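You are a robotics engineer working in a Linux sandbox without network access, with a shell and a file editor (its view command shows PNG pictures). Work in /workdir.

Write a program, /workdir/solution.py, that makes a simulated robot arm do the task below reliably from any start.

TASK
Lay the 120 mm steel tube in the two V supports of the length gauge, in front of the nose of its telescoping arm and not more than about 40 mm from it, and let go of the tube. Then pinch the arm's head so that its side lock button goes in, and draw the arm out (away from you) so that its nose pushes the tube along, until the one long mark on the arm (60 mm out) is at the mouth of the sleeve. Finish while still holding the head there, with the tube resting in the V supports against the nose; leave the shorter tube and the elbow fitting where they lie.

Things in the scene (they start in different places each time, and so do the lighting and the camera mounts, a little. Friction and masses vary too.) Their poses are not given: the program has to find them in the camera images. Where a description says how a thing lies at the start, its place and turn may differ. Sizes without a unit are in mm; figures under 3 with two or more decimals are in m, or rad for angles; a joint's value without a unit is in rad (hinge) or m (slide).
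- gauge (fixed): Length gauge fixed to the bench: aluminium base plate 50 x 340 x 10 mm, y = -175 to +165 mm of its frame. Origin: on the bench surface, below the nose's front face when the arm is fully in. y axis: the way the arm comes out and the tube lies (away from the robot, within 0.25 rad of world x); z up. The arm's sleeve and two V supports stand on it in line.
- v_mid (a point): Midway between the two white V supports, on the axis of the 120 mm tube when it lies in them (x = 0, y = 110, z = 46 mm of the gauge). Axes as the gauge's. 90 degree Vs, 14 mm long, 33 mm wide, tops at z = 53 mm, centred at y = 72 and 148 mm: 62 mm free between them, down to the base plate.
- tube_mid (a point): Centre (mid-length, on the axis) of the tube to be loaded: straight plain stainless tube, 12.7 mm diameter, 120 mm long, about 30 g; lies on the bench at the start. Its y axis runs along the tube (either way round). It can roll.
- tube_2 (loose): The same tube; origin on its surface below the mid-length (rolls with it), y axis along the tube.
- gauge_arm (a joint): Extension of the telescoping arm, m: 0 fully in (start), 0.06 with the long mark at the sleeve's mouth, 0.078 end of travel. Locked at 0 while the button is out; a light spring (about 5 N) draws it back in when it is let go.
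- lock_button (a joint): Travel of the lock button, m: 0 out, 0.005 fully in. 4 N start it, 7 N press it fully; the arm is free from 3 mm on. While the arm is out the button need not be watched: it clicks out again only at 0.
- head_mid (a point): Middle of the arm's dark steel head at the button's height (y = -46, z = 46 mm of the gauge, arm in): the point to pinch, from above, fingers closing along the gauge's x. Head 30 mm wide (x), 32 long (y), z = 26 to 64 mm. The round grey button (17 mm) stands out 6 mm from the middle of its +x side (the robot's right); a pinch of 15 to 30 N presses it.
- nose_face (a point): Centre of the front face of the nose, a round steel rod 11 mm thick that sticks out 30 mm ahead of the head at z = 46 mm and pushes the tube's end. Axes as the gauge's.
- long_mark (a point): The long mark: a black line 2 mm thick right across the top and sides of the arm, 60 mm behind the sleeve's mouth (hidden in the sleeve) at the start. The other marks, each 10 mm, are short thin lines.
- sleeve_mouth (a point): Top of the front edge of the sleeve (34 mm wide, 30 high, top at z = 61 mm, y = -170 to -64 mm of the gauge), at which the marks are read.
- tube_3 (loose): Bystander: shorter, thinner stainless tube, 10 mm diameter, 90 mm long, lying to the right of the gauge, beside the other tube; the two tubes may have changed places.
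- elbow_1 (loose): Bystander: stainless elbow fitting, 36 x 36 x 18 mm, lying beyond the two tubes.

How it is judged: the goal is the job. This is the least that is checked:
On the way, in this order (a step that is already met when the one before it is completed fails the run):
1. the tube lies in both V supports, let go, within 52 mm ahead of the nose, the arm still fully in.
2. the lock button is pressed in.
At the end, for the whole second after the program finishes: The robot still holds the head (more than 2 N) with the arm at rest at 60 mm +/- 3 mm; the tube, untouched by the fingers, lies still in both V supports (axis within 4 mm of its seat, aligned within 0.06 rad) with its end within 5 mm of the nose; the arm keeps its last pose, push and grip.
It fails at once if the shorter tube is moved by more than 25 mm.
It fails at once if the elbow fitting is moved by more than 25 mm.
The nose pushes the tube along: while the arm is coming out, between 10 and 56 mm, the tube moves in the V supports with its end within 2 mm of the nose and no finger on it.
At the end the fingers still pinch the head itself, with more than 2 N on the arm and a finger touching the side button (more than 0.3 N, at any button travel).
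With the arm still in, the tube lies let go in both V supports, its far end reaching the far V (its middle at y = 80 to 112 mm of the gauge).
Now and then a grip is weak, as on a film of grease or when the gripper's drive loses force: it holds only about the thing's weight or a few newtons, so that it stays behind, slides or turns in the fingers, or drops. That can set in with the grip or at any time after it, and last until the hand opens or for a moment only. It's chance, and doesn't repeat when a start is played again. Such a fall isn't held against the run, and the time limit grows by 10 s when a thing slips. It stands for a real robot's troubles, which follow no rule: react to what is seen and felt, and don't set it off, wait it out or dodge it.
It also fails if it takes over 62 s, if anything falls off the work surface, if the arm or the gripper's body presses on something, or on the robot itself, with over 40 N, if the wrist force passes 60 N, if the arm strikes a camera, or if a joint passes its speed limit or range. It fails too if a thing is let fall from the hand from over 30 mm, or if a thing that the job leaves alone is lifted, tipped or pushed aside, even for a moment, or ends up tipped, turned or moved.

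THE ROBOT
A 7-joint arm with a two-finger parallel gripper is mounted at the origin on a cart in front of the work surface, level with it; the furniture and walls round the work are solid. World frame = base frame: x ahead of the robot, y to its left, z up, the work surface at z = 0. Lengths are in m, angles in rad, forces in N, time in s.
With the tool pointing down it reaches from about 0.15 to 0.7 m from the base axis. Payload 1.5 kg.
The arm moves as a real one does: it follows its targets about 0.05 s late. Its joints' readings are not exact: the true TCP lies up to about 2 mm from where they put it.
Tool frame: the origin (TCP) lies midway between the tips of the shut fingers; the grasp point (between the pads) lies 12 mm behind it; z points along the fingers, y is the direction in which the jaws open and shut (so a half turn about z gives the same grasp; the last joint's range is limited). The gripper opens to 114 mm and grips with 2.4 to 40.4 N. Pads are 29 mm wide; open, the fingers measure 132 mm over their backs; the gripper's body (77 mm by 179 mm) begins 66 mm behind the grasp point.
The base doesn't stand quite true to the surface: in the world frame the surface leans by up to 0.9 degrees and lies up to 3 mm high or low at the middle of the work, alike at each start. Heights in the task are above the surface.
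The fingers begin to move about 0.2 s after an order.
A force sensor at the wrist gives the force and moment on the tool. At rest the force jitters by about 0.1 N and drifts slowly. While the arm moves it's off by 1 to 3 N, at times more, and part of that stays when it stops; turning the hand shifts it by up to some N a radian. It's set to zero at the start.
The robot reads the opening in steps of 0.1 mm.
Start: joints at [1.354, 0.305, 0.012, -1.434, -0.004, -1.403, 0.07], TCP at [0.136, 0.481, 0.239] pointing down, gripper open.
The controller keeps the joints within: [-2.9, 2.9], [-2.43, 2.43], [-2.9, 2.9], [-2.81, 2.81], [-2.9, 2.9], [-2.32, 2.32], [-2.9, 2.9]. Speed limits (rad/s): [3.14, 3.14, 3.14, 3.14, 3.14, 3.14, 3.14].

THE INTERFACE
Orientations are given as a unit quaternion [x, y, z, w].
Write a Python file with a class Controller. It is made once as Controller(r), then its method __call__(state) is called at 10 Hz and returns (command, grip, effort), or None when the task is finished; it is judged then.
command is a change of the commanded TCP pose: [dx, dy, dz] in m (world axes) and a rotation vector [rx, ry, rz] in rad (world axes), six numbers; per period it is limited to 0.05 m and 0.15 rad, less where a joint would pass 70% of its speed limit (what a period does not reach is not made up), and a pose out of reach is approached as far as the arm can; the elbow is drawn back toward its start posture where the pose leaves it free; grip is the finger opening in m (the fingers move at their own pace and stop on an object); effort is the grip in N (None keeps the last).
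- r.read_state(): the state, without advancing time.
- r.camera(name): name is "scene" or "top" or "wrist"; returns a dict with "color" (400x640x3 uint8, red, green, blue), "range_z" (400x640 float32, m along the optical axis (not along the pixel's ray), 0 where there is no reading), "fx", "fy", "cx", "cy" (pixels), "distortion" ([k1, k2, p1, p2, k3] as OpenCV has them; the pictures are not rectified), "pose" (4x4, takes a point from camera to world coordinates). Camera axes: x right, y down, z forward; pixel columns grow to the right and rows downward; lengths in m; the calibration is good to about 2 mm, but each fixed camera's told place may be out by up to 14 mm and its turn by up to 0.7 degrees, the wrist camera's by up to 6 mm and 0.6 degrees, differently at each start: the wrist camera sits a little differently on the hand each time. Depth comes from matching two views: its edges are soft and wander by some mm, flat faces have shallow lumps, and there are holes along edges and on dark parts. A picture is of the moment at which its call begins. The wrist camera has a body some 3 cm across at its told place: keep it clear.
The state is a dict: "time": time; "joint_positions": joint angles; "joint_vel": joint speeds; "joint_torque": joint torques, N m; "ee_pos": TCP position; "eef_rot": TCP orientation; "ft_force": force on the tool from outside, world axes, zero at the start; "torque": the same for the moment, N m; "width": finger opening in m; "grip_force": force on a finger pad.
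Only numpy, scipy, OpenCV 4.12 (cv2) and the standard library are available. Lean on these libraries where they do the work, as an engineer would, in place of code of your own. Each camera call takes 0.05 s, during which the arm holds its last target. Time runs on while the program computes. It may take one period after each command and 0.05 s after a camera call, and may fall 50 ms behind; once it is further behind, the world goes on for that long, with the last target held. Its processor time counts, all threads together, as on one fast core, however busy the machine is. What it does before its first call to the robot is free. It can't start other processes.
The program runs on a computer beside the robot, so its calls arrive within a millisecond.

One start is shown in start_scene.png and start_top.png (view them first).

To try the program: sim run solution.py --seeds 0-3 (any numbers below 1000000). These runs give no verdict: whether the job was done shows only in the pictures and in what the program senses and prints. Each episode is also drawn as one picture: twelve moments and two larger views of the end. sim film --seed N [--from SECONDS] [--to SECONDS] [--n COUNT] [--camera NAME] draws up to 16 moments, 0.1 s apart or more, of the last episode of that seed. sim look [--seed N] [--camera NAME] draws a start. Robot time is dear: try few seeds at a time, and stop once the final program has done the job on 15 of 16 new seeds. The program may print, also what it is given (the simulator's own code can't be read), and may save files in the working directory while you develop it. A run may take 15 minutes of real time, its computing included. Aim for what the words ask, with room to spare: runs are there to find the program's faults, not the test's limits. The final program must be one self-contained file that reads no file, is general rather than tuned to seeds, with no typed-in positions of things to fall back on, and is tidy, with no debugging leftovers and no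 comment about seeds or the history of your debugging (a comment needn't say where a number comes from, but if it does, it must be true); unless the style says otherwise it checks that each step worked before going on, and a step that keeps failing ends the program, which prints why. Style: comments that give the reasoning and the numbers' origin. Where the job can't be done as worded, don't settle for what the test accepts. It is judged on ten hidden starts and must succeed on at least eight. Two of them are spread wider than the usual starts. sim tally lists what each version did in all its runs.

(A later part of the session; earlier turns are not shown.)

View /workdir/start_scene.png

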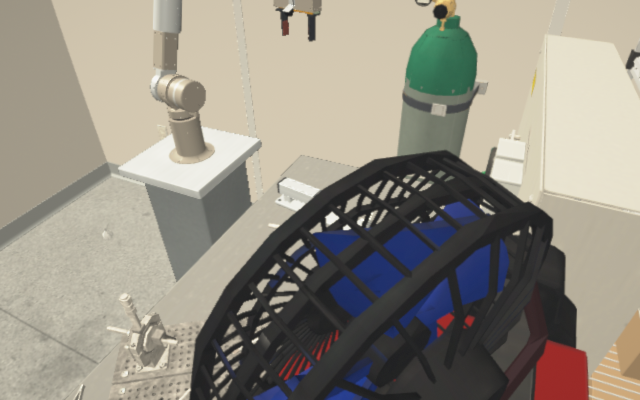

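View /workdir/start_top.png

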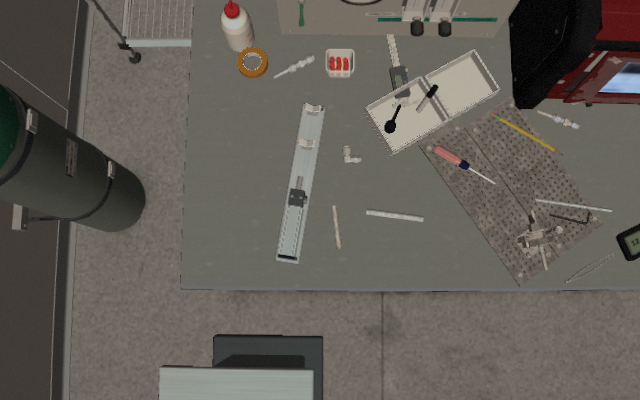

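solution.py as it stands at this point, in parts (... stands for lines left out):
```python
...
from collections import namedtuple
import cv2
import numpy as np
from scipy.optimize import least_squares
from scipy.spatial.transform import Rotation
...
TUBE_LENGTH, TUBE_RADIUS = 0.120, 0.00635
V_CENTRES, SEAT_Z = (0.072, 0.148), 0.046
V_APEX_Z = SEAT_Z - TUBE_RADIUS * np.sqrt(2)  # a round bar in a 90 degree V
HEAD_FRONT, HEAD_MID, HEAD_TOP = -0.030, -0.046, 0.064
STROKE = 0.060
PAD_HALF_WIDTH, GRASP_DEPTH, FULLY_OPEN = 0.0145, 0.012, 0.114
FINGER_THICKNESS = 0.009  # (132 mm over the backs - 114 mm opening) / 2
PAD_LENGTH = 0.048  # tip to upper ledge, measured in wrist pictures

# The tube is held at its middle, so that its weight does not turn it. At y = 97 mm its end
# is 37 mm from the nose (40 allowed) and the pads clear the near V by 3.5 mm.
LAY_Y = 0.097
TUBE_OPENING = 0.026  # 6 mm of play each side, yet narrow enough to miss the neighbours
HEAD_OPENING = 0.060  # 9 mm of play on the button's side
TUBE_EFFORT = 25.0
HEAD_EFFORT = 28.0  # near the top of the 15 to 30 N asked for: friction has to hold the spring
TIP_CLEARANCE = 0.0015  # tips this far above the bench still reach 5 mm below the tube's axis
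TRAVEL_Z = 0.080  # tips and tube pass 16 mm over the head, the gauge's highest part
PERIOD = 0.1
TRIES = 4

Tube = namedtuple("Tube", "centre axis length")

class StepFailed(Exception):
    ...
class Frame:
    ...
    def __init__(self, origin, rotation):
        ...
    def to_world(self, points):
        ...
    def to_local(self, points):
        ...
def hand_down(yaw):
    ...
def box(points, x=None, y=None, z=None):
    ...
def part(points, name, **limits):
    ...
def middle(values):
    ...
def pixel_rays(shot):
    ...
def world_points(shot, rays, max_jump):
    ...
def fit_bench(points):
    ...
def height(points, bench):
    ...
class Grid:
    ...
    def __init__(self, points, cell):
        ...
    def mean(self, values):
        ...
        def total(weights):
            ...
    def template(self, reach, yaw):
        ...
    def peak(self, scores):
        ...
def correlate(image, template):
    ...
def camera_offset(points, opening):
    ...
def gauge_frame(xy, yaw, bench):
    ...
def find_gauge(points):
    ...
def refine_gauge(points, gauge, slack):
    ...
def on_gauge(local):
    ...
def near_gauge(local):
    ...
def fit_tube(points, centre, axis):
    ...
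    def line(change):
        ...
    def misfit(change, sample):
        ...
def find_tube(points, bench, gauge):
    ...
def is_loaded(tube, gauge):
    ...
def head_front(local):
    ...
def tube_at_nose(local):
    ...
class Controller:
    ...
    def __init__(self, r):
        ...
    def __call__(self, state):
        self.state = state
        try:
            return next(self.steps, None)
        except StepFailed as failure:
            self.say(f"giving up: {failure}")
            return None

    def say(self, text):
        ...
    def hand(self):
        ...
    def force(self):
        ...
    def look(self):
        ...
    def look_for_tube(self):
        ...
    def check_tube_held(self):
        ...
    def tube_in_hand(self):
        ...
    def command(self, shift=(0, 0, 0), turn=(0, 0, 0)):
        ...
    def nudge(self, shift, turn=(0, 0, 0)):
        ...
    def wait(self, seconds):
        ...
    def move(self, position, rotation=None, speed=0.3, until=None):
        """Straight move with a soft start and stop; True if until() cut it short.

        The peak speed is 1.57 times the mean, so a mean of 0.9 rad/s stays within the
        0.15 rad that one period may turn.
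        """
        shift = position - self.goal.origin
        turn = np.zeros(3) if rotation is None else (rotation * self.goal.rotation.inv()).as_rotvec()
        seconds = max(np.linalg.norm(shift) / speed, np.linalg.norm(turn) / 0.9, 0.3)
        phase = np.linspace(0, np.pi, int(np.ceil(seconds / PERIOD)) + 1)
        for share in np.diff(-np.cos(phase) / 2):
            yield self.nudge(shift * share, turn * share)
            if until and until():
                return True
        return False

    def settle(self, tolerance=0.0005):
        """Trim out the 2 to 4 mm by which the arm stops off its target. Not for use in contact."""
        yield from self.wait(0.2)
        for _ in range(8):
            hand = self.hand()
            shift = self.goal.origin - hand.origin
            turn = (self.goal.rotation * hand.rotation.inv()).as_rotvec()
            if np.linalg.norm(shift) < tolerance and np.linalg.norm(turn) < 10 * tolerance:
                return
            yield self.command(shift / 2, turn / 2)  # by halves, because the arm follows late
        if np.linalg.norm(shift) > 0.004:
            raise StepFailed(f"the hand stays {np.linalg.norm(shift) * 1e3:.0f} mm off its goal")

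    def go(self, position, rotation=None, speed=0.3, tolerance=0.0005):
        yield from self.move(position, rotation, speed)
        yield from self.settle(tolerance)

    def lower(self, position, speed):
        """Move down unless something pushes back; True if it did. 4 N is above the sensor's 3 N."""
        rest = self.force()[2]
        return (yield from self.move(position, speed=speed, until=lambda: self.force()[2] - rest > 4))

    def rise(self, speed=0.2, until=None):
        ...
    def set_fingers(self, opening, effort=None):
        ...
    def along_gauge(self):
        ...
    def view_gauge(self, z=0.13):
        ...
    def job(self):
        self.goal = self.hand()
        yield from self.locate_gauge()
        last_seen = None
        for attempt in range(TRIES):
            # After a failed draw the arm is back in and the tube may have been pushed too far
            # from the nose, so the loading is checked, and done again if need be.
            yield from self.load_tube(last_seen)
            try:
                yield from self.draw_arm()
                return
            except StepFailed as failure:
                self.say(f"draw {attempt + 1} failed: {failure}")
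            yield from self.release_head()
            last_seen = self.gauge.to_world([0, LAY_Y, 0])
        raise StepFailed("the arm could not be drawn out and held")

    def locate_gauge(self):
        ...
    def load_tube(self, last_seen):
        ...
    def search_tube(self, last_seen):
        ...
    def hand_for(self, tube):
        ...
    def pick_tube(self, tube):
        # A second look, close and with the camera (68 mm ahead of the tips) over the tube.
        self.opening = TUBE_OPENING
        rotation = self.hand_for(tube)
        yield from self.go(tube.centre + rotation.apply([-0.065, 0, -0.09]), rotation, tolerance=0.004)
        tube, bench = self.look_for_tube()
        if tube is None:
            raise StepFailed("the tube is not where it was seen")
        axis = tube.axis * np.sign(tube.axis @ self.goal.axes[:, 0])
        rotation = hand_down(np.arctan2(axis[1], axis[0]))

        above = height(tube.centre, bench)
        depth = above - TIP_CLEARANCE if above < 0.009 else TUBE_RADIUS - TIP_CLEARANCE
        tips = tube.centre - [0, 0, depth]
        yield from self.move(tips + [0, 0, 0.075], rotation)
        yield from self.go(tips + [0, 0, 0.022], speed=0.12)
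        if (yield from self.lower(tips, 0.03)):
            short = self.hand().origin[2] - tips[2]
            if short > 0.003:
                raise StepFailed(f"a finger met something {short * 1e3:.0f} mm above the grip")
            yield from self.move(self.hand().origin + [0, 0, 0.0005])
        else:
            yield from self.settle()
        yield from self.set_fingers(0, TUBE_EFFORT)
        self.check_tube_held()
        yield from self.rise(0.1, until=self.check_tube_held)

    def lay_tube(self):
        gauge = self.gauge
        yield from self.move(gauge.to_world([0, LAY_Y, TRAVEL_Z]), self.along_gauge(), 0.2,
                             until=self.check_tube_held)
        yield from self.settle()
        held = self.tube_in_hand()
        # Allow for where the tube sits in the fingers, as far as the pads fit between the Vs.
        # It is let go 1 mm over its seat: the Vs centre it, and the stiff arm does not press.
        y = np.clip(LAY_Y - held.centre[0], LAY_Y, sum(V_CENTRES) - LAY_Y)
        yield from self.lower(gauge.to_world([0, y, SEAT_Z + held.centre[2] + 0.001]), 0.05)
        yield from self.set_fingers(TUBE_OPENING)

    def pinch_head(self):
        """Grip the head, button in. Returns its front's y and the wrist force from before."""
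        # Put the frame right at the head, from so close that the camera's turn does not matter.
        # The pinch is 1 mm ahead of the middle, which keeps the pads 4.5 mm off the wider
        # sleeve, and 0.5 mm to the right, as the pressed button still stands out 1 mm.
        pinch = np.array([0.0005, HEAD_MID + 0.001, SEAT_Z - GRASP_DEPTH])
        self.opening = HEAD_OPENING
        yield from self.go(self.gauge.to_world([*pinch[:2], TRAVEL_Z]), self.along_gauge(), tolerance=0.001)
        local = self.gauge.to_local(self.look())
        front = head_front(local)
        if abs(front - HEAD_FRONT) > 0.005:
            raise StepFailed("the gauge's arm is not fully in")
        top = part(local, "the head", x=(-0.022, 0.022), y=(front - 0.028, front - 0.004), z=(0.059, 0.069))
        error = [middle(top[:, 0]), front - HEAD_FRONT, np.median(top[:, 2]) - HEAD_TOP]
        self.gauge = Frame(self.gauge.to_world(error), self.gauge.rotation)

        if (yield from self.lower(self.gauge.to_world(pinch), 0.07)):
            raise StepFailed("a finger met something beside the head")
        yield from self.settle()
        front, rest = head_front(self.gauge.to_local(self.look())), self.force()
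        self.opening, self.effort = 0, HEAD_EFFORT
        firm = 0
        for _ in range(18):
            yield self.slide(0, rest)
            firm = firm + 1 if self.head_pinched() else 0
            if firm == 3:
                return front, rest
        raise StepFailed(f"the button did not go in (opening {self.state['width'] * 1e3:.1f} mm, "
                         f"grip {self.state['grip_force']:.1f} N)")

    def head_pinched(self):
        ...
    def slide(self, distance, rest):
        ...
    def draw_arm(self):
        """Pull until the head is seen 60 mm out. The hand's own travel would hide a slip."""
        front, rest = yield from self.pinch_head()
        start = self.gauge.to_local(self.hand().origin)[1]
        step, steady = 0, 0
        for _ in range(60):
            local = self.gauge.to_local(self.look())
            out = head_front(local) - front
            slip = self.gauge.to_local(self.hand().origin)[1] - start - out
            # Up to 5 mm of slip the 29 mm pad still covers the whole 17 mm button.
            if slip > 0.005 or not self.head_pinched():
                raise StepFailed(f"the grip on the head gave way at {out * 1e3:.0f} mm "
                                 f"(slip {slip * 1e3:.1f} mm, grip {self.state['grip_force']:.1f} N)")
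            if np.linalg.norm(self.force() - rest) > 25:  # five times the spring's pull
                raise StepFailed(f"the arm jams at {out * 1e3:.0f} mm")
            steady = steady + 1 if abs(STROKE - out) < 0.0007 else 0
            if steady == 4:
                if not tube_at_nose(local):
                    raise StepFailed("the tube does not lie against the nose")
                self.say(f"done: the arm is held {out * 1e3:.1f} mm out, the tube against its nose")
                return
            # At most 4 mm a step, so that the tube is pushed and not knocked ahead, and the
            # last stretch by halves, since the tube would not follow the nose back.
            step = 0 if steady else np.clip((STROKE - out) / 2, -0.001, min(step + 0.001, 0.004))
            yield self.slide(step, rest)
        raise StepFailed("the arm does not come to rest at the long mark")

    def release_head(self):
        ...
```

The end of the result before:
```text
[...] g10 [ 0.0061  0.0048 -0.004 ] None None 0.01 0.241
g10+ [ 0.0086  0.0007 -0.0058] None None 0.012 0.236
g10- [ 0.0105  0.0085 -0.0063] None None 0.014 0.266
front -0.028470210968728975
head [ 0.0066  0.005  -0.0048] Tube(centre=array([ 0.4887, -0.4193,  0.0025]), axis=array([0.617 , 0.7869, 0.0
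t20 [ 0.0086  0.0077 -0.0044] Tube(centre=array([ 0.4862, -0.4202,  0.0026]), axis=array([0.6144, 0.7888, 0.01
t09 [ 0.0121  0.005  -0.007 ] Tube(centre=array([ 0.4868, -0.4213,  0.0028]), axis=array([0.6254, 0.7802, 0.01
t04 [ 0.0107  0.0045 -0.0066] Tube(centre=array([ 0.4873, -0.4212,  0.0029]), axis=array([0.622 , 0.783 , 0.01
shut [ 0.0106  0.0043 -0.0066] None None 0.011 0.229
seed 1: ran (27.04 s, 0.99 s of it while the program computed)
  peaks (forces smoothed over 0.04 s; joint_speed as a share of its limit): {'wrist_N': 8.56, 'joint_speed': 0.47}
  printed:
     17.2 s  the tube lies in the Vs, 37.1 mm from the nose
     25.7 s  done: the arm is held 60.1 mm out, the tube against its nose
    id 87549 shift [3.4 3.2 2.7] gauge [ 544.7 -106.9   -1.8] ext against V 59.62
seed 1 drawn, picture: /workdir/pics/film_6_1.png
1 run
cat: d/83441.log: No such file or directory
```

```bash
cd /workdir; tail -n +50 d/87549.log
```

View /workdir/pics/film_6_1.png

```text
5.74 load_tube/pick_tube/go/move        p[ 270.2 -167.6  185.1] e[-23.7   5.6  38.1] F[-1.2 -0.3 -0.2] w26.0 g0.0 q7 -1.1
5.84 load_tube/pick_tube/go/move        p[ 287.  -170.2  160.8] e[-22.4   4.5  34.3] F[-0.   0.1  0.2] w26.0 g0.0 q7 -1.2
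5.94 load_tube/pick_tube/go/move        p[ 302.5 -172.9  137.6] e[-19.2   2.9  27.4] F[-0.  -0.7 -0.9] w26.0 g0.0 q7 -1.4
6.04 load_tube/pick_tube/go/move        p[ 316.5 -175.2  118.9] e[-13.2   1.4  19.1] F[ 0.8 -0.4  0.5] w26.0 g0.0 q7 -1.5
6.14 load_tube/pick_tube/go/move        p[ 327.4 -178.2  105.3] e[-5.  -1.3  9.2] F[-0.6  0.5 -0.1] w26.0 g0.0 q7 -1.6
6.24 load_tube/pick_tube/go/settle/wait p[ 332.9 -179.5   98.3] e[ 0.5 -2.6  2.2] F[-0.4 -0.5  0.1] w26.0 g0.0 q7 -1.6
6.34 load_tube/pick_tube/go/settle/wait p[ 333.8 -178.    97.4] e[ 1.4 -1.1  1.2] F[ 0.  -0.6 -0.4] w26.0 g0.0 q7 -1.6
6.44 load_tube/pick_tube/move           p[ 333.  -175.9   97.5] e[ 10.4 -12.    6.3] F[-0.1  0.2 -0.1] w26.0 g0.0 q7 -1.6
6.78 load_tube/pick_tube/move           p[ 332.4 -173.6   96.7] e[ 29.3 -35.6  15.4] F[ 0.8 -1.9 -0.2] w26.0 g0.0 q7 -1.6
6.88 load_tube/pick_tube/move           p[ 320.7 -156.8   90.6] e[ 27.4 -31.7  14.3] F[ 1.9 -0.6  0.3] w26.0 g0.0 q7 -1.6
6.97 load_tube/pick_tube/go/move        p[ 295.5 -122.9   83. ] e[ 2.2  2.2 11.7] F[-4.9  3.5  0.3] w26.0 g0.0 q7 -1.5
7.08 load_tube/pick_tube/go/move        p[ 292.1 -117.    78.3] e[-1.3  8.3 20.3] F[-0.1 -0.   1.3] w26.0 g0.0 q7 -1.5
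7.17 load_tube/pick_tube/go/move        p[ 293.4 -122.1   69. ] e[-0.   3.2 27.4] F[-0.9 -1.   0.5] w26.0 g0.0 q7 -1.5
7.28 load_tube/pick_tube/go/move        p[ 294.3 -124.3   52.6] e[ 0.8  1.2 24.2] F[ 1.3 -0.1 -0.3] w26.0 g0.0 q7 -1.5
7.38 load_tube/pick_tube/go/move        p[ 294.  -125.2   36.8] e[ 0.5  0.3 13.5] F[ 0.  -1.   0.1] w26.0 g0.0 q7 -1.5
7.47 load_tube/pick_tube/go/settle/wait p[ 293.9 -124.2   27. ] e[0.4 1.2 3.6] F[ 0.1 -0.1  0.2] w26.0 g0.0 q7 -1.5
7.58 load_tube/pick_tube/go/settle/wait p[ 293.2 -122.8   25. ] e[-0.3  2.6  1.6] F[ 0.1 -0.4 -0.1] w26.0 g0.0 q7 -1.5
7.67 load_tube/pick_tube/go/settle      p[ 293.5 -122.6   25. ] e[0.  2.8 1.6] F[ 0.9 -0.2 -0.4] w26.0 g0.0 q7 -1.5
7.78 load_tube/pick_tube/go/settle      p[ 294.1 -123.4   24.9] e[0.6 2.  1.6] F[0.1 0.2 0.2] w26.0 g0.0 q7 -1.5
7.88 load_tube/pick_tube/go/settle      p[ 293.4 -123.9   24.8] e[-0.1  1.6  1.5] F[-0.2  0.3  0.1] w26.0 g0.0 q7 -1.5
7.97 load_tube/pick_tube/go/settle      p[ 293.5 -125.4   24. ] e[-0.1  0.1  0.7] F[0.1 0.2 0.4] w26.0 g0.0 q7 -1.5
8.07 load_tube/pick_tube/go/settle      p[ 293.6 -126.5   23.2] e[ 0.1 -1.  -0.1] F[-0.3 -0.3  0.3] w26.0 g0.0 q7 -1.5
8.18 load_tube/pick_tube/go/settle      p[ 293.8 -127.    23. ] e[ 0.3 -1.5 -0.4] F[-0.   0.   0.3] w26.0 g0.0 q7 -1.5
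8.28 load_tube/pick_tube/go/settle      p[ 293.8 -126.8   23. ] e[ 0.3 -1.3 -0.4] F[ 0.  -0.3  0.3] w26.0 g0.0 q7 -1.5
8.38 load_tube/pick_tube/go/settle      p[ 293.3 -125.9   22.9] e[-0.2 -0.5 -0.5] F[ 0.1 -0.1  0.5] w26.0 g0.0 q7 -1.5
8.47 load_tube/pick_tube/lower/move     p[ 293.4 -125.4   22.9] e[-0.1  0.1  0.3] F[ 0.  -0.  -0.1] w26.0 g0.0 q7 -1.5
8.57 load_tube/pick_tube/lower/move     p[ 293.6 -125.    22.8] e[0.  0.5 2.6] F[ 0.1 -0.   0.1] w26.0 g0.0 q7 -1.5
8.68 load_tube/pick_tube/lower/move     p[ 293.7 -124.7   21.7] e[0.1 0.8 5.1] F[ 0.2 -0.2 -0.1] w26.0 g0.0 q7 -1.5
8.78 load_tube/pick_tube/lower/move     p[ 293.5 -124.7   18.6] e[-0.   0.9  6.3] F[0.1 0.2 0.1] w26.0 g0.0 q7 -1.5
8.88 load_tube/pick_tube/lower/move     p[ 293.4 -124.8   14.5] e[-0.2  0.8  6.4] F[ 0.3 -0.2  0.2] w26.0 g0.0 q7 -1.5
8.97 load_tube/pick_tube/lower/move     p[ 293.3 -124.9   10.1] e[-0.3  0.8  5.5] F[ 0.2 -0.4 -0.1] w26.0 g0.0 q7 -1.5
9.07 load_tube/pick_tube/lower/move     p[ 293.2 -124.9    6.1] e[-0.4  0.7  3.9] F[ 0.2 -0.2 -0. ] w26.0 g0.0 q7 -1.5
9.18 load_tube/pick_tube/lower/move     p[ 293.1 -125.     3.1] e[-0.5  0.7  1.7] F[-0.   0.1  0.1] w26.0 g0.0 q7 -1.5
9.28 load_tube/pick_tube/settle/wait    p[ 293.3 -124.9    1.8] e[-0.3  0.7  0.5] F[-0.2 -0.   0.5] w26.0 g0.0 q7 -1.5
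9.38 load_tube/pick_tube/settle/wait    p[ 293.4 -124.9    1.7] e[-0.2  0.7  0.4] F[ 0.1 -0.3  0.9] w26.0 g0.3 q7 -1.5
9.47 load_tube/pick_tube/settle         p[ 293.4 -124.9    1.7] e[-0.2  0.7  0.4] F[-0.  -0.3  1.2] w26.0 g0.5 q7 -1.5
9.57 load_tube/pick_tube/settle         p[ 293.4 -124.9    1.7] e[-0.2  0.7  0.4] F[-0.2 -0.2  2.3] w26.0 g1.1 q7 -1.5
9.68 load_tube/pick_tube/settle         p[ 293.4 -124.9    1.7] e[-0.2  0.7  0.4] F[-0.2 -0.1  2.8] w26.0 g1.3 q7 -1.5
9.78 load_tube/pick_tube/settle         p[ 293.4 -124.9    1.7] e[-0.2  0.7  0.3] F[-0.4 -0.2  3.6] w26.0 g1.6 q7 -1.5
9.88 load_tube/pick_tube/settle         p[ 293.4 -124.9    1.7] e[-0.2  0.7  0.3] F[-0.7  0.2  4.1] w26.0 g1.9 q7 -1.5
9.97 load_tube/pick_tube/settle         p[ 293.4 -125.     1.6] e[-0.2  0.7  0.3] F[-1.2  0.4  5.6] w26.0 g2.8 q7 -1.5
10.07 load_tube/pick_tube/settle         p[ 293.4 -125.     1.6] e[-0.2  0.7  0.3] F[-1.2  0.6  6.1] w26.0 g3.0 q7 -1.5
10.18 load_tube/pick_tube/settle         p[ 293.4 -125.     1.6] e[-0.2  0.7  0.3] F[-1.4  0.7  6.4] w26.0 g3.1 q7 -1.5
10.28 ad_tube/pick_tube/set_fingers/wait p[ 293.4 -125.     1.6] e[-0.2  0.7  0.3] F[-1.5  0.9  6.5] w26.0 g3.2 q7 -1.5
10.38 ad_tube/pick_tube/set_fingers/wait p[ 293.4 -125.     1.6] e[-0.2  0.7  0.3] F[-1.5  0.9  6.6] w26.0 g3.2 q7 -1.5
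10.47 ad_tube/pick_tube/set_fingers/wait p[ 293.4 -125.     1.6] e[-0.2  0.7  0.3] F[-1.4  0.8  6.6] w26.0 g3.2 q7 -1.5
10.57 load_tube/pick_tube/set_fingers    p[ 294.7 -124.5    1.6] e[1.1 1.2 0.3] F[-0.4  0.9  4.8] w19.1 g2.5 q7 -1.5
10.68 load_tube/pick_tube/set_fingers    p[ 295.1 -124.9    1.6] e[1.5 0.7 0.3] F[-0.1  1.   5.5] w12.2 g25.6 q7 -1.5
10.78 load_tube/pick_tube/rise/move      p[ 295.1 -124.9    1.6] e[ 1.5  0.7 -2.7] F[-0.2  1.1  5.7] w12.2 g25.6 q7 -1.5
10.88 load_tube/pick_tube/rise/move      p[ 295.1 -124.9    1.6] e[  1.5   0.6 -11.3] F[0.5 1.6 5.1] w12.2 g25.8 q7 -1.5
10.97 load_tube/pick_tube/rise/move      p[ 291.3 -128.5    2. ] e[ -2.2  -3.1 -23.6] F[ 0.2  0.4 -0.3] w12.2 g25.0 q7 -1.5
11.07 load_tube/pick_tube/rise/move      p[ 289.3 -131.8    9.8] e[ -4.1  -6.4 -30.8] F[-0.4 -1.4  0.1] w12.2 g25.0 q7 -1.5
11.18 load_tube/pick_tube/rise/move      p[ 292.9 -129.1   27.1] e[ -0.5  -3.8 -28.6] F[ 0.5 -0.4  0.1] w12.2 g25.0 q7 -1.5
11.28 load_tube/pick_tube/rise/move      p[ 293.8 -128.3   44.5] e[  0.5  -3.1 -24. ] F[-0.4  0.6  0.1] w12.2 g25.0 q7 -1.5
11.38 load_tube/pick_tube/rise/move      p[ 293.9 -127.9   59.3] e[  0.6  -2.8 -17.7] F[-0.1  0.4  0.3] w12.2 g25.0 q7 -1.5
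11.47 load_tube/pick_tube/rise/move      p[ 294.1 -127.4   71. ] e[ 0.8 -2.4 -9. ] F[ 0.5  0.3 -0.6] w12.2 g25.0 q7 -1.5
11.57 load_tube/lay_tube/move            p[ 294.3 -127.1   77.3] e[ 2.9 -3.6 -2.7] F[ 0.2 -0.1  0. ] w12.2 g25.0 q7 -1.5
11.68 load_tube/lay_tube/move            p[ 293.6 -127.1   78.7] e[ 8.3 -8.1 -1.3] F[ 0.5 -0.6 -0.5] w12.2 g25.0 q7 -1.5
11.78 load_tube/lay_tube/move            p[ 292.7 -125.5   79.6] e[ 17.1 -13.8  -0.4] F[ 1.  -0.3 -0.4] w12.2 g25.0 q7 -1.5
11.88 load_tube/lay_tube/move            p[ 284.4 -119.1   79.7] e[ 22.  -17.5  -0.3] F[-0.1 -1.2  0.7] w12.2 g25.0 q7 -1.5
11.97 load_tube/lay_tube/move            p[ 272.  -109.2   79.6] e[ 26.  -19.9  -0.4] F[ 2.3 -0.3  0.4] w12.2 g25.0 q7 -1.4
12.07 load_tube/lay_tube/move            p[257.  -97.6  79.7] e[ 30.1 -22.9  -0.3] F[-0.1  0.9 -1.7] w12.2 g25.0 q7 -1.4
12.18 load_tube/lay_tube/move            p[239.  -83.7  79.7] e[ 33.4 -25.1  -0.3] F[-0.2 -0.8  0.3] w12.2 g25.0 q7 -1.3
12.28 load_tube/lay_tube/move            p[218.6 -68.   79.8] e[ 35.9 -26.7  -0.2] F[-0.4  0.1 -0.7] w12.2 g25.0 q7 -1.2
12.38 load_tube/lay_tube/move            p[196.2 -50.8  79.8] e[ 37.4 -27.6  -0.2] F[ 1.2 -0.5 -0.5] w12.2 g25.0 q7 -1.1
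12.47 load_tube/lay_tube/move            p[172.4 -32.8  79.8] e[ 37.8 -27.9  -0.2] F[ 0.1 -1.2 -0.5] w12.2 g25.0 q7 -1.0
12.57 load_tube/lay_tube/move            p[147.8 -14.   79.8] e[ 37.1 -27.2  -0.2] F[0.2 0.4 0.8] w12.2 g25.0 q7 -0.9
12.68 load_tube/lay_tube/move            p[121.8   4.3  79.8] e[ 34.1 -26.3  -0.2] F[-0.2 -0.3  1.7] w12.2 g25.0 q7 -0.8
12.78 load_tube/lay_tube/move            p[96.  21.6 81.4] e[ 29.6 -25.1   1.4] F[ 0.5 -0.8  1.4] w12.2 g25.0 q7 -0.7
12.88 load_tube/lay_tube/move            p[74.6 38.3 82.6] e[ 27.2 -22.9   2.6] F[ 0.6  0.4 -0.5] w12.2 g25.0 q7 -0.6
12.97 load_tube/lay_tube/move            p[54.3 54.3 82.9] e[ 23.4 -19.3   2.9] F[-0.2  0.6  1.1] w12.2 g25.0 q7 -0.6
13.07 load_tube/lay_tube/move            p[36.3 67.6 82.9] e[ 18.7 -16.1   2.9] F[-1.   0.1 -0.1] w12.2 g25.0 q7 -0.5
13.18 load_tube/lay_tube/move            p[21.4 78.6 82.9] e[ 13.5 -12.3   2.9] F[-1.7  0.3  0.7] w12.2 g25.0 q7 -0.4
13.28 load_tube/lay_tube/move            p[10.1 87.1 82.9] e[ 8.1 -8.4  2.9] F[-0.9  0.8 -0.2] w12.2 g25.0 q7 -0.4
13.38 load_tube/lay_tube/move            p[ 2.9 92.5 83. ] e[ 2.9 -4.5  3. ] F[-1.1  0.1  0. ] w12.2 g25.0 q7 -0.3
13.47 load_tube/lay_tube/settle/wait     p[ 0.4 94.9 82.1] e[ 0.4 -2.1  2.1] F[-0.3 -0.4 -0. ] w12.2 g25.0 q7 -0.3
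13.57 load_tube/lay_tube/settle/wait     p[ 0.2 95.1 80.8] e[ 0.2 -1.9  0.8] F[ 0.3 -0.4 -0.2] w12.2 g25.0 q7 -0.3
13.68 load_tube/lay_tube/settle          p[-0.2 95.3 79.9] e[-0.2 -1.7 -0.1] F[ 0.1 -0.2 -0.2] w12.2 g25.0 q7 -0.3
13.78 load_tube/lay_tube/settle          p[ 0.1 95.6 79.3] e[ 0.1 -1.4 -0.7] F[ 0.1 -0.1 -0.4] w12.2 g25.0 q7 -0.3
13.88 load_tube/lay_tube/settle          p[ 0.2 96.3 79. ] e[ 0.2 -0.7 -1. ] F[-0.  -0.1 -0.3] w12.2 g25.0 q7 -0.3
13.97 load_tube/lay_tube/settle          p[ 0.3 96.8 79.2] e[ 0.3 -0.2 -0.8] F[-0.1 -0.2 -0.2] w12.2 g25.0 q7 -0.3
14.07 load_tube/lay_tube/settle          p[ 0.3 97.  79.1] e[ 0.3 -0.  -0.9] F[-0.2 -0.3 -0.2] w12.2 g25.0 q7 -0.3
14.18 load_tube/lay_tube/settle          p[ 0.3 97.2 79. ] e[ 0.3  0.2 -1. ] F[-0.1 -0.1 -0.1] w12.2 g25.0 q7 -0.3
14.28 load_tube/lay_tube/settle          p[ 0.3 97.3 79. ] e[ 0.3  0.3 -1. ] F[-0.1 -0.2 -0.2] w12.2 g25.0 q7 -0.3
14.38 load_tube/lay_tube/settle          p[ 0.2 97.5 79. ] e[ 0.2  0.5 -1. ] F[-0.1 -0.4 -0.4] w12.2 g25.0 q7 -0.3
14.47 load_tube/lay_tube/lower/move      p[ 0.2 97.5 80.1] e[0.2 0.5 1.6] F[-0.5 -0.5 -0.4] w12.2 g25.0 q7 -0.3
14.62 load_tube/lay_tube/lower/move      p[ 0.1 97.1 80.7] e[0.1 0.1 6.2] F[-0.2  0.  -0.1] w12.2 g25.0 q7 -0.3
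14.72 load_tube/lay_tube/lower/move      p[-0.  97.1 78.9] e[-0.  -0.  10.5] F[ 0.1 -0.2 -0.1] w12.2 g25.0 q7 -0.3
14.82 load_tube/lay_tube/lower/move      p[ 0.1 97.5 76.4] e[ 0.1  0.3 15.2] F[ 0.1 -0.1  0.2] w12.2 g25.0 q7 -0.3
14.93 load_tube/lay_tube/lower/move      p[ 0.2 97.8 70.5] e[ 0.2  0.6 16.5] F[ 0.4 -0.3 -0. ] w12.2 g25.0 q7 -0.3
15.03 load_tube/lay_tube/lower/move      p[-0.  97.4 62. ] e[-0.   0.1 14.1] F[ 0.8 -0.3 -0.1] w12.2 g25.0 q7 -0.3
15.12 load_tube/lay_tube/lower/move      p[-0.2 97.  54.1] e[-0.2 -0.3 10.2] F[ 0.1 -0.5 -0.3] w12.2 g25.0 q7 -0.3
15.22 load_tube/lay_tube/lower/move      p[-0.3 96.8 48.1] e[-0.3 -0.5  5.7] F[-0.1 -0.4 -0.9] w12.2 g25.0 q7 -0.3
15.32 oad_tube/lay_tube/set_fingers/wait p[-0.3 96.7 45. ] e[-0.3 -0.6  2.6] F[ 0.1 -0.3 -0.7] w12.2 g25.0 q7 -0.3
15.43 oad_tube/lay_tube/set_fingers/wait p[-0.2 96.9 44.4] e[-0.2 -0.4  2. ] F[ 0.2 -0.2 -0.1] w12.2 g25.0 q7 -0.3
15.53 oad_tube/lay_tube/set_fingers/wait p[-0.1 96.9 44.3] e[-0.1 -0.4  1.9] F[ 0.  -0.3 -0.2] w12.2 g25.0 q7 -0.3
15.62 load_tube/lay_tube/set_fingers     p[-0.1 96.9 44.2] e[-0.1 -0.4  1.8] F[ 0.1 -0.4 -0. ] w19.2 g0.0 q7 -0.3
15.72 load_tube/lay_tube/set_fingers     p[-0.2 96.9 44. ] e[-0.2 -0.4  1.6] F[ 0.1 -0.3 -0. ] w25.1 g0.0 q7 -0.3
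15.82 load_tube/lay_tube/set_fingers     p[-0.2 96.8 43.9] e[-0.2 -0.5  1.5] F[-0.1 -0.3 -0.1] w25.9 g0.0 q7 -0.3
15.93 load_tube/set_fingers/wait         p[-0.2 96.7 43.7] e[-0.2 -0.6  1.3] F[-0.1 -0.4 -0. ] w26.0 g0.0 q7 -0.3
16.02 load_tube/set_fingers/wait         p[-0.2 96.7 43.6] e[-0.2 -0.6  1.2] F[-0.  -0.5  0.1] w26.0 g0.0 q7 -0.3
16.12 load_tube/set_fingers/wait         p[-0.2 96.7 43.5] e[-0.2 -0.6  1.1] F[ 0.1 -0.5  0.1] w26.0 g0.0 q7 -0.3
16.23 load_tube/set_fingers              p[-0.3 96.7 43.4] e[-0.3 -0.7  1. ] F[-0.  -0.6  0.2] w26.0 g0.0 q7 -0.3
16.32 load_tube/rise/move                p[-0.3 96.6 43.2] e[-0.2 -0.8 -8.6] F[-0.  -0.4  0.2] w26.0 g0.0 q7 -0.3
16.43 load_tube/rise/move                p[-1.4 93.9 44.7] e[ -1.3  -3.6 -25.9] F[ 0.  -0.6 -1.1] w26.0 g0.5 q7 -0.3
16.52 load_tube/rise/move                p[-1.9 93.4 57.8] e[ -1.8  -4.2 -22.2] F[ 0.2 -1.2 -1.5] w26.0 g0.0 q7 -0.3
16.62 ube/search_tube/view_gauge/go/move p[-0.8 94.7 75.1] e[ -0.7   9.2 -12.2] F[ 0.2 -0.3  1.1] w26.0 g0.0 q7 -0.3
16.73 ube/search_tube/view_gauge/go/move p[-1.1 92.  84.7] e[ -1.   35.7 -20.3] F[-1.2  0.1  0.2] w26.0 g0.0 q7 -0.3
16.82 ube/search_tube/view_gauge/go/move p[-3.7 71.1 96.6] e[ -3.6  44.  -26. ] F[-2.1  0.4 -2.5] w26.0 g0.0 q7 -0.3
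16.93 ube/search_tube/view_gauge/go/move p[ -1.5  41.1 116.5] e[ -1.5  26.1 -13.5] F[0.5 1.1 1.2] w32.9 g0.0 q7 -0.3
17.02 rch_tube/view_gauge/go/settle/wait p[  2.5  19.3 131.3] e[2.5 4.3 1.3] F[ 0.5 -0.1  1.4] w43.8 g0.0 q7 -0.3
17.12 rch_tube/view_gauge/go/settle/wait p[  4.2  11.7 134.7] e[ 4.2 -3.3  4.7] F[-0.3 -1.6  0.1] w55.0 g0.0 q7 -0.4
17.23 draw_arm/pinch_head/go/move        p[  0.1  16.2 133.8] e[ 0.  16.2 16.3] F[ 0.1  0.2 -0.8] w59.4 g0.0 q7 -0.4
17.59 draw_arm/pinch_head/go/move        p[ -2.   10.3 125.1] e[-2.4 40.3 32.6] F[-0.5  0.7  0.1] w60.0 g0.0 q7 -0.4
17.69 draw_arm/pinch_head/go/move        p[ -2.9 -11.7 104.4] e[-3.4 33.3 24.4] F[-0.5  2.6  1.2] w60.0 g0.0 q7 -0.4
17.79 draw_arm/pinch_head/go/settle/wait p[ -1.3 -41.7  84.5] e[-1.8  3.3  4.5] F[-0.2 -0.9 -1.3] w60.0 g0.0 q7 -0.4
17.89 draw_arm/pinch_head/go/settle/wait p[  1.4 -51.   79. ] e[ 0.9 -6.  -1. ] F[-1.1 -2.3 -0.7] w60.0 g0.0 q7 -0.4
17.99 draw_arm/pinch_head/go/settle      p[ -0.8 -44.8  79.7] e[-1.3  0.2 -0.3] F[ 1.2  0.3 -0.1] w60.0 g0.0 q7 -0.4
18.09 draw_arm/pinch_head/go/settle      p[ -1.4 -46.   80.3] e[-1.9 -1.   0.3] F[0.7 0.2 0.3] w60.0 g0.0 q7 -0.4
18.19 draw_arm/pinch_head/go/settle      p[  1.4 -46.3  80.7] e[ 0.9 -1.3  0.7] F[ 0.7 -0.3  0.6] w60.0 g0.0 q7 -0.4
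18.29 draw_arm/pinch_head/go/settle      p[  0.7 -45.8  81.2] e[ 0.2 -0.8  1.2] F[ 0.  -0.1 -0.1] w60.0 g0.0 q7 -0.4
18.39 draw_arm/pinch_head/go/settle      p[  0.3 -44.   81.6] e[-0.2  1.   1.6] F[0.2 0.1 0.1] w60.0 g0.0 q7 -0.4
18.49 draw_arm/pinch_head/go/settle      p[  0.8 -43.3  81.8] e[0.3 1.7 1.8] F[ 0.1 -0.7  0.4] w60.0 g0.0 q7 -0.4
18.59 draw_arm/pinch_head/go/settle      p[  1.2 -43.7  81.8] e[0.7 1.3 1.8] F[-0.1 -0.3  0. ] w60.0 g0.0 q7 -0.4
18.69 draw_arm/pinch_head/go/settle      p[  1.1 -43.9  81.2] e[0.6 1.1 1.2] F[ 0.3 -0.   0.3] w60.0 g0.0 q7 -0.4
18.79 draw_arm/pinch_head/lower/move     p[  0.6 -45.6  80.6] e[0.4 0.5 2.4] F[-0.3 -0.2  0.2] w60.0 g0.0 q7 -0.4
18.94 draw_arm/pinch_head/lower/move     p[  1.1 -46.   78.9] e[ 0.9 -0.1  7.2] F[ 0.3 -0.2  0.3] w60.0 g0.0 q7 -0.4
19.04 draw_arm/pinch_head/lower/move     p[  1.6 -46.1  74.1] e[ 1.3 -0.3 11.7] F[ 0.3 -0.4  0.2] w60.0 g0.0 q7 -0.4
19.14 draw_arm/pinch_head/lower/move     p[  1.2 -46.6  65.3] e[ 0.8 -1.2 13.3] F[ 0.8 -0.7 -0.3] w60.0 g0.0 q7 -0.4
19.24 draw_arm/pinch_head/lower/move     p[  0.9 -46.7  54.8] e[ 0.5 -1.5 12.1] F[0.4 0.5 0.2] w60.0 g0.0 q7 -0.4
19.34 draw_arm/pinch_head/lower/move     p[  0.7 -46.9  44.6] e[ 0.2 -1.8  8.3] F[-0.1 -0.5 -0.3] w60.0 g0.0 q7 -0.4
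19.44 draw_arm/pinch_head/lower/move     p[  0.6 -46.9  36.6] e[ 0.1 -1.9  2.6] F[ 0.3 -0.3  0.2] w60.0 g0.0 q7 -0.4
19.54 draw_arm/pinch_head/settle/wait    p[  0.5 -47.   32.4] e[-0.  -2.  -1.6] F[ 0.3 -0.6 -0.2] w60.0 g0.0 q7 -0.4
19.64 draw_arm/pinch_head/settle/wait    p[  0.7 -46.6  31.6] e[ 0.2 -1.6 -2.4] F[-0.  -0.6  0.4] w60.0 g0.0 q7 -0.4
19.74 draw_arm/pinch_head/settle         p[  0.7 -46.6  31.6] e[ 0.2 -1.6 -2.4] F[-0.  -0.6  0.3] w60.0 g0.0 q7 -0.4
19.84 draw_arm/pinch_head/settle         p[  0.8 -46.5  31.6] e[ 0.3 -1.5 -2.4] F[ 0.2 -0.4 -0. ] w60.0 g0.0 q7 -0.4
19.94 draw_arm/pinch_head/settle         p[  0.7 -46.2  31.5] e[ 0.2 -1.2 -2.5] F[ 0.1 -0.3 -0.1] w60.0 g0.0 q7 -0.4
20.04 draw_arm/pinch_head/settle         p[  0.8 -45.7  32.5] e[ 0.3 -0.7 -1.5] F[-0.2 -0.6  0. ] w60.0 g0.0 q7 -0.4
   front,V -30.02 71.13
20.14 draw_arm/pinch_head                p[  0.7 -45.   34.1] e[0.2 0.  0.1] F[-0.2 -0.3  0.2] w60.0 g0.0 q7 -0.4
20.29 draw_arm/pinch_head                p[  0.4 -44.4  35.5] e[-0.1  0.6  1.5] F[-0.1 -0.3 -0.2] w60.0 g0.0 q7 -0.4
20.39 draw_arm/pinch_head                p[  0.2 -44.2  35.8] e[-0.3  0.8  1.8] F[ 0.  -0.2 -0. ] w60.0 g0.0 q7 -0.4
20.49 draw_arm/pinch_head                p[  0.1 -44.   36.1] e[-0.4  1.   2.1] F[ 0.  -0.2 -0.2] w53.0 g0.0 q7 -0.4
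20.59 draw_arm/pinch_head                p[  0.1 -44.   36.2] e[-0.4  1.   2.2] F[-0.1 -0.2 -0. ] w42.2 g0.5 q7 -0.4
20.69 draw_arm/pinch_head                p[  0.9 -44.1  36.3] e[0.6 0.9 2.3] F[-5.7  1.7  1.9] w31.1 g10.2 q7 -0.4
20.79 draw_arm/pinch_head                p[  0.3 -44.1  36.3] e[0.  0.9 2.3] F[-2.8  0.1  0.9] w30.0 g28.0 q7 -0.4
   front,V -30.01 71.37
20.89 draw_arm                           p[  0.3 -44.1  36.4] e[ 0.  -0.1  2.4] F[ 1.7 -1.7 -0.2] w30.0 g28.0 q7 -0.4
   front,V -29.98 71.30
21.04 draw_arm                           p[  0.3 -44.1  36.4] e[ 0.  -2.1  2.4] F[-0.2 -0.9  0.8] w30.0 g28.0 q7 -0.4
   front,V -29.91 71.36
21.19 draw_arm                           p[  0.3 -44.1  36.4] e[ 0.  -5.1  2.5] F[-0.8 -0.2 -4.4] w30.0 g28.0 q7 -0.4
   front,V -30.00 71.33
21.34 draw_arm                           p[  0.3 -44.2  36.5] e[-0.  -9.2  2.7] F[ 0.2 -2.3 -3.9] w30.0 g28.0 q7 -0.4
   front,V -27.52 71.30
21.49 draw_arm                           p[  0.3 -41.7  36.4] e[ -0.  -10.7   2.7] F[-1.7 -5.9  0.3] w30.0 g28.0 q7 -0.4
   front,V -22.89 71.36
21.64 draw_arm                           p[  0.3 -37.   36.5] e[  0.  -10.    2.7] F[-2.2 -6.1  2.2] w30.0 g28.0 q7 -0.4
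   front,V -18.34 71.35
21.79 draw_arm                           p[  0.3 -32.5  36.5] e[ 0.  -9.5  2.7] F[-2.8 -6.5  3.3] w30.0 g28.0 q7 -0.4
   front,V -13.62 71.24
21.94 draw_arm                           p[  0.3 -27.8  36.5] e[ 0.1 -8.8  2.7] F[-2.5 -6.8  3.2] w30.0 g28.0 q7 -0.4
   front,V -9.09 71.37
22.09 draw_arm                           p[  0.3 -23.2  36.6] e[ 0.1 -8.2  2.6] F[-2.7 -6.3  3.5] w30.0 g28.0 q7 -0.4
   front,V -4.61 71.37
22.24 draw_arm                           p[  0.3 -18.8  36.6] e[ 0.1 -7.8  2.6] F[-2.7 -6.   3.4] w30.0 g28.0 q7 -0.4
   front,V -0.27 71.35
22.39 draw_arm                           p[  0.4 -14.4  36.6] e[ 0.2 -7.4  2.6] F[-2.7 -6.4  3.5] w30.0 g28.0 q7 -0.4
   front,V 3.95 71.59
22.54 draw_arm                           p[  0.4 -10.2  36.7] e[ 0.2 -7.2  2.5] F[-2.5 -6.4  3.6] w30.0 g28.0 q7 -0.4
   front,V 7.87 71.56
22.69 draw_arm                           p[ 0.4 -6.1 36.7] e[ 0.2 -7.1  2.5] F[-2.  -6.5  4.2] w30.0 g28.0 q7 -0.4
   front,V 12.01 71.87
22.84 draw_arm                           p[ 0.4 -2.1 36.7] e[ 0.2 -7.1  2.4] F[-2.9 -6.6  4. ] w30.0 g28.0 q7 -0.4
   front,V 16.06 71.57
22.99 draw_arm                           p[ 0.4  2.  36.7] e[ 0.3 -7.   2.4] F[-2.6 -6.4  4. ] w30.0 g28.0 q7 -0.4
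   front,V 19.97 71.48
23.14 draw_arm                           p[ 0.4  6.  36.8] e[ 0.3 -7.   2.3] F[-2.6 -6.9  3.3] w30.0 g28.0 q7 -0.4
   front,V 24.14 71.81
23.29 draw_arm                           p[ 0.4 10.  36.8] e[ 0.3 -5.9  2.3] F[-2.4 -6.9  4.1] w30.0 g28.0 q7 -0.4
   front,V 27.80 71.87
23.44 draw_arm                           p[ 0.4 13.7 36.8] e[ 0.3 -3.3  2.3] F[-2.3 -6.8  3.3] w30.0 g28.0 q7 -0.3
   front,V 30.01 71.77
23.59 draw_arm                           p[ 0.4 16.  36.9] e[ 0.3 -1.   2.2] F[-1.7 -6.3  3.2] w30.0 g28.0 q7 -0.3
   front,V 30.77 71.78
23.74 draw_arm                           p[ 0.4 16.7 36.9] e[0.3 0.1 2.2] F[-1.2 -5.6  2.6] w30.0 g28.0 q7 -0.3
   front,V 30.77 71.84
23.89 draw_arm                           p[ 0.4 16.7 36.9] e[0.3 0.5 2.2] F[-1.3 -5.5  2.7] w30.0 g28.0 q7 -0.3
   front,V 30.78 71.74
24.04 draw_arm                           p[ 0.4 16.7 36.9] e[0.3 0.9 2.2] F[-1.3 -5.5  2.6] w30.0 g28.0 q7 -0.3
   front,V 30.81 71.72
24.19 draw_arm                           p[ 0.4 16.7 36.9] e[0.3 1.3 2.2] F[-1.3 -5.5  2.6] w30.0 g28.0 q7 -0.3
   front,V 30.82 71.65
24.34 draw_arm                           p[ 0.4 16.7 36.9] e[0.3 1.7 2.1] F[-1.3 -5.5  2.6] w30.0 g28.0 q7 -0.3
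   front,V 30.81 71.73
24.49 draw_arm                           p[ 0.4 16.7 36.9] e[0.3 2.1 2.1] F[-1.4 -5.5  2.7] w30.0 g28.0 q7 -0.3
   front,V 30.73 71.72
24.64 draw_arm                           p[ 0.4 16.7 36.9] e[0.3 2.5 2.1] F[-1.4 -5.6  3.4] w30.0 g28.0 q7 -0.3
   front,V 30.70 71.71
24.79 draw_arm                           p[ 0.4 16.7 36.8] e[0.3 2.9 1.9] F[-1.5 -5.5  5.1] w30.0 g28.0 q7 -0.3
   front,V 30.80 71.78
24.94 draw_arm                           p[ 0.4 16.7 36.8] e[0.3 3.3 1.7] F[-1.6 -5.3  6.4] w30.0 g28.0 q7 -0.3
   front,V 30.69 71.74
25.09 draw_arm                           p[ 0.4 16.7 36.8] e[0.3 3.6 1.5] F[-1.2 -4.7  6.2] w30.0 g28.0 q7 -0.3
   front,V 30.35 71.60
25.24 draw_arm                           p[ 0.4 16.2 36.8] e[0.3 3.2 1.3] F[-1.  -5.   5.9] w30.0 g28.0 q7 -0.3
   front,V 30.14 71.64
25.39 draw_arm                           p[ 0.4 16.  36.8] e[0.3 2.9 1.1] F[-0.9 -5.1  5.4] w30.0 g28.0 q7 -0.3
   front,V 30.14 71.68
25.54 draw_arm                           p[ 0.4 16.  36.8] e[0.3 2.9 1. ] F[-0.9 -5.   5.3] w30.0 g28.0 q7 -0.3
   front,V 30.12 71.65
25.69                                    p[ 0.4 16.  36.8] e[0.3 2.9 1. ] F[-1.  -4.9  5.3] w30.0 g28.0 q7 -0.3
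```

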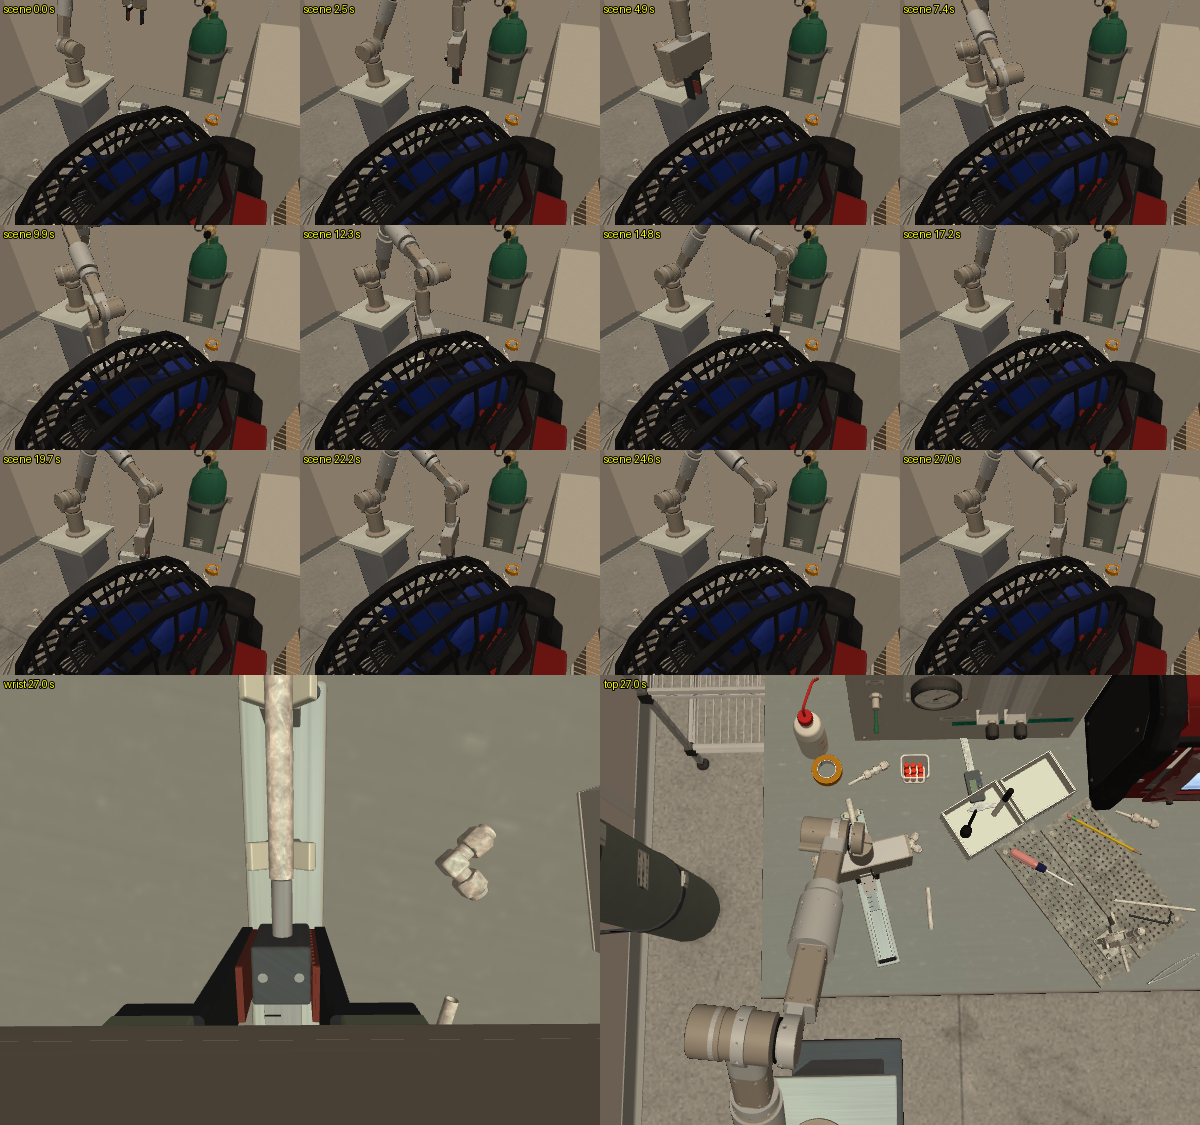

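```bash
cd /workdir; cat > ed.py <<'E'
def edit(*pairs):
    s=open('solution.py').read()
    for a,b in pairs:
        assert s.count(a)==1,(s.count(a),a)
        s=s.replace(a,b)
    open('solution.py','w').write(s)
E
python3 - <<'E'
from ed import edit
edit(("PAD_LENGTH = 0.048  # tip to upper ledge, measured in wrist pictures","PAD_LENGTH = 0.0497  # fingertip to the pad's upper ledge, from pictures and a touch on the bench"),
('''# The tube is held at its middle, so that its weight does not turn it. At y = 97 mm its end
# is 37 mm from the nose (40 allowed) and the pads clear the near V by 3.5 mm.
LAY_Y = 0.097
''','''# With its middle at y = 94 mm the tube ends 34 mm from the nose (40 allowed) and covers 13 mm
# of the far V. Held 6 mm beyond its middle, it is all but balanced, and the pads clear the
# near V by 6.5 mm.
LAY_Y, GRIP_AHEAD = 0.094, 0.006
'''),
("TIP_CLEARANCE = 0.0015  # tips this far above the bench still reach 5 mm below the tube's axis","TIP_CLEARANCE = 0.0015  # tips this far above the bench still reach 5 mm below the tube's axis"),
('''        0.15 rad that one period may turn.
''','''        0.15 rad that one period may turn. The square root keeps short moves under 1 m/s^2.
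'''),
('''        seconds = max(np.linalg.norm(shift) / speed, np.linalg.norm(turn) / 0.9, 0.3)
''','''        distance = np.linalg.norm(shift)
        seconds = max(distance / speed, np.sqrt(5 * distance), np.linalg.norm(turn) / 0.9, 0.2)
'''),
('''    def settle(self, tolerance=0.0005):
        """Trim out the 2 to 4 mm by which the arm stops off its target. Not for use in contact."""
        yield from self.wait(0.2)
        for _ in range(8):
''','''    def settle(self, tolerance=0.001, until=None):
        """Trim out the 2 to 4 mm by which the arm stops off its target, unless until() says stop."""
        yield from self.wait(0.3)
        for _ in range(12):
            if until and until():
                return
'''),
("self.command(shift / 2, turn / 2)  # by halves, because the arm follows late","self.command(shift / 4, turn / 4)  # gently: the joints stick, then follow late"),
("if np.linalg.norm(shift) > 0.004:","if np.linalg.norm(shift) > tolerance + 0.003:"),
("speed=0.3, tolerance=0.0005):","speed=0.3, tolerance=0.001):"),
('''        return (yield from self.move(position, speed=speed, until=lambda: self.force()[2] - rest > 4))
''','''
        def blocked():
            return self.force()[2] - rest > 4

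        if (yield from self.move(position, speed=speed, until=blocked)):
            return True
        yield from self.settle(until=blocked)
        return blocked()
'''),
('''            yield from self.move(self.hand().origin + [0, 0, 0.0005])
        else:
            yield from self.settle()
''','''            yield from self.move(self.hand().origin + [0, 0, 0.0005])
'''),
("tips = tube.centre - [0, 0, depth]","tips = tube.centre + axis * GRIP_AHEAD - [0, 0, depth]"),
("gauge.to_world([0, LAY_Y, TRAVEL_Z]), self.along_gauge(), 0.2,\n                             until","gauge.to_world([0, LAY_Y + GRIP_AHEAD, TRAVEL_Z]), self.along_gauge(),\n                             speed=0.2, until"),
("y = np.clip(LAY_Y - held.centre[0], LAY_Y, sum(V_CENTRES) - LAY_Y)","y = np.clip(LAY_Y - held.centre[0], V_CENTRES[0] + 0.025, V_CENTRES[1] - 0.025)"),
('''0.001]), 0.05)
        yield from self.set_fingers(TUBE_OPENING)
''','''0.001]), 0.04)
        yield from self.set_fingers(HEAD_OPENING)  # wider than the Vs, so the way up is free
'''),
('''{failure}")
            yield from self.set_fingers(TUBE_OPENING)
''','''{failure}")
                yield from self.set_fingers(TUBE_OPENING)
'''),
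('''beside the head")
        yield from self.settle()
''','''beside the head")
'''),
("abs(STROKE - out) < 0.0007","abs(STROKE - out) < 0.001"),
("last stretch by halves, since","last stretch by quarters, since"),
("(STROKE - out) / 2, -0.001","(STROKE - out) / 4, -0.001"),
)
w=open('wrap.txt').read()
w=w.replace("        if o: o=s.fault(o)\n","""        if o: o=s.fault(o)
        else:
            s.extra=getattr(s,'extra',0)+1
            if s.extra<8: s.look();o=s.command()
""")
open('wrap.txt','w').write(w)
E
cat solution.py wrap.txt > dev.py; sim run dev.py --seeds 2-6
```

```text
seed 2: ran (27.78 s, 1.03 s of it while the program computed)
  peaks (forces smoothed over 0.04 s; joint_speed as a share of its limit): {'wrist_N': 6.84, 'joint_speed': 0.33}
  printed:
     18.5 s  the tube lies in the Vs, 33.8 mm from the nose
     25.4 s  done: the arm is held 59.4 mm out, the tube against its nose
    id 71167 shift [ 5.4 -1.6 -1. ] gauge [568.7  29.6   0.6] ext against V 59.08
seed 3: ran (29.04 s, 0.89 s of it while the program computed)
  peaks (forces smoothed over 0.04 s; joint_speed as a share of its limit): {'wrist_N': 7.03, 'joint_speed': 0.43}
  printed:
     19.6 s  the tube lies in the Vs, 33.2 mm from the nose
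     26.6 s  done: the arm is held 59.4 mm out, the tube against its nose
    id 49326 shift [ 0.6 -1.   2.6] gauge [570.9  51.2   0.7] ext against V 58.82
seed 4: ran (27.67 s, 0.97 s of it while the program computed)
  peaks (forces smoothed over 0.04 s; joint_speed as a share of its limit): {'wrist_N': 8.27, 'joint_speed': 0.52}
  printed:
     17.8 s  the tube lies in the Vs, 33.8 mm from the nose
     25.3 s  done: the arm is held 59.3 mm out, the tube against its nose
    id 26936 shift [-0.3 -1.  -4.5] gauge [575.3 -72.1   0.5] ext against V 59.05
seed 5: ran (27.37 s, 0.92 s of it while the program computed)
  peaks (forces smoothed over 0.04 s; joint_speed as a share of its limit): {'wrist_N': 6.65, 'joint_speed': 0.45}
  printed:
     18.1 s  the tube lies in the Vs, 33.4 mm from the nose
     25.0 s  done: the arm is held 59.5 mm out, the tube against its nose
    id 1675 shift [-3.5 -2.2 -1.9] gauge [569.1 -28.2   0.7] ext against V 58.92
seed 6: ran (27.81 s, 0.91 s of it while the program computed)
  peaks (forces smoothed over 0.04 s; joint_speed as a share of its limit): {'wrist_N': 8.22, 'joint_speed': 0.5}
  printed:
     18.5 s  the tube lies in the Vs, 33.3 mm from the nose
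     25.4 s  done: the arm is held 59.3 mm out, the tube against its nose
    id 76276 shift [ 1.2 -2.5  4.6] gauge [564.4  67.7   0.6] ext against V 58.85
seed 2 drawn, picture: /workdir/pics/film_11_2.png
seed 3 drawn, picture: /workdir/pics/film_11_3.png
seed 4 drawn, picture: /workdir/pics/film_11_4.png
seed 5 drawn, picture: /workdir/pics/film_11_5.png
seed 6 drawn, picture: /workdir/pics/film_11_6.png
5 run
```

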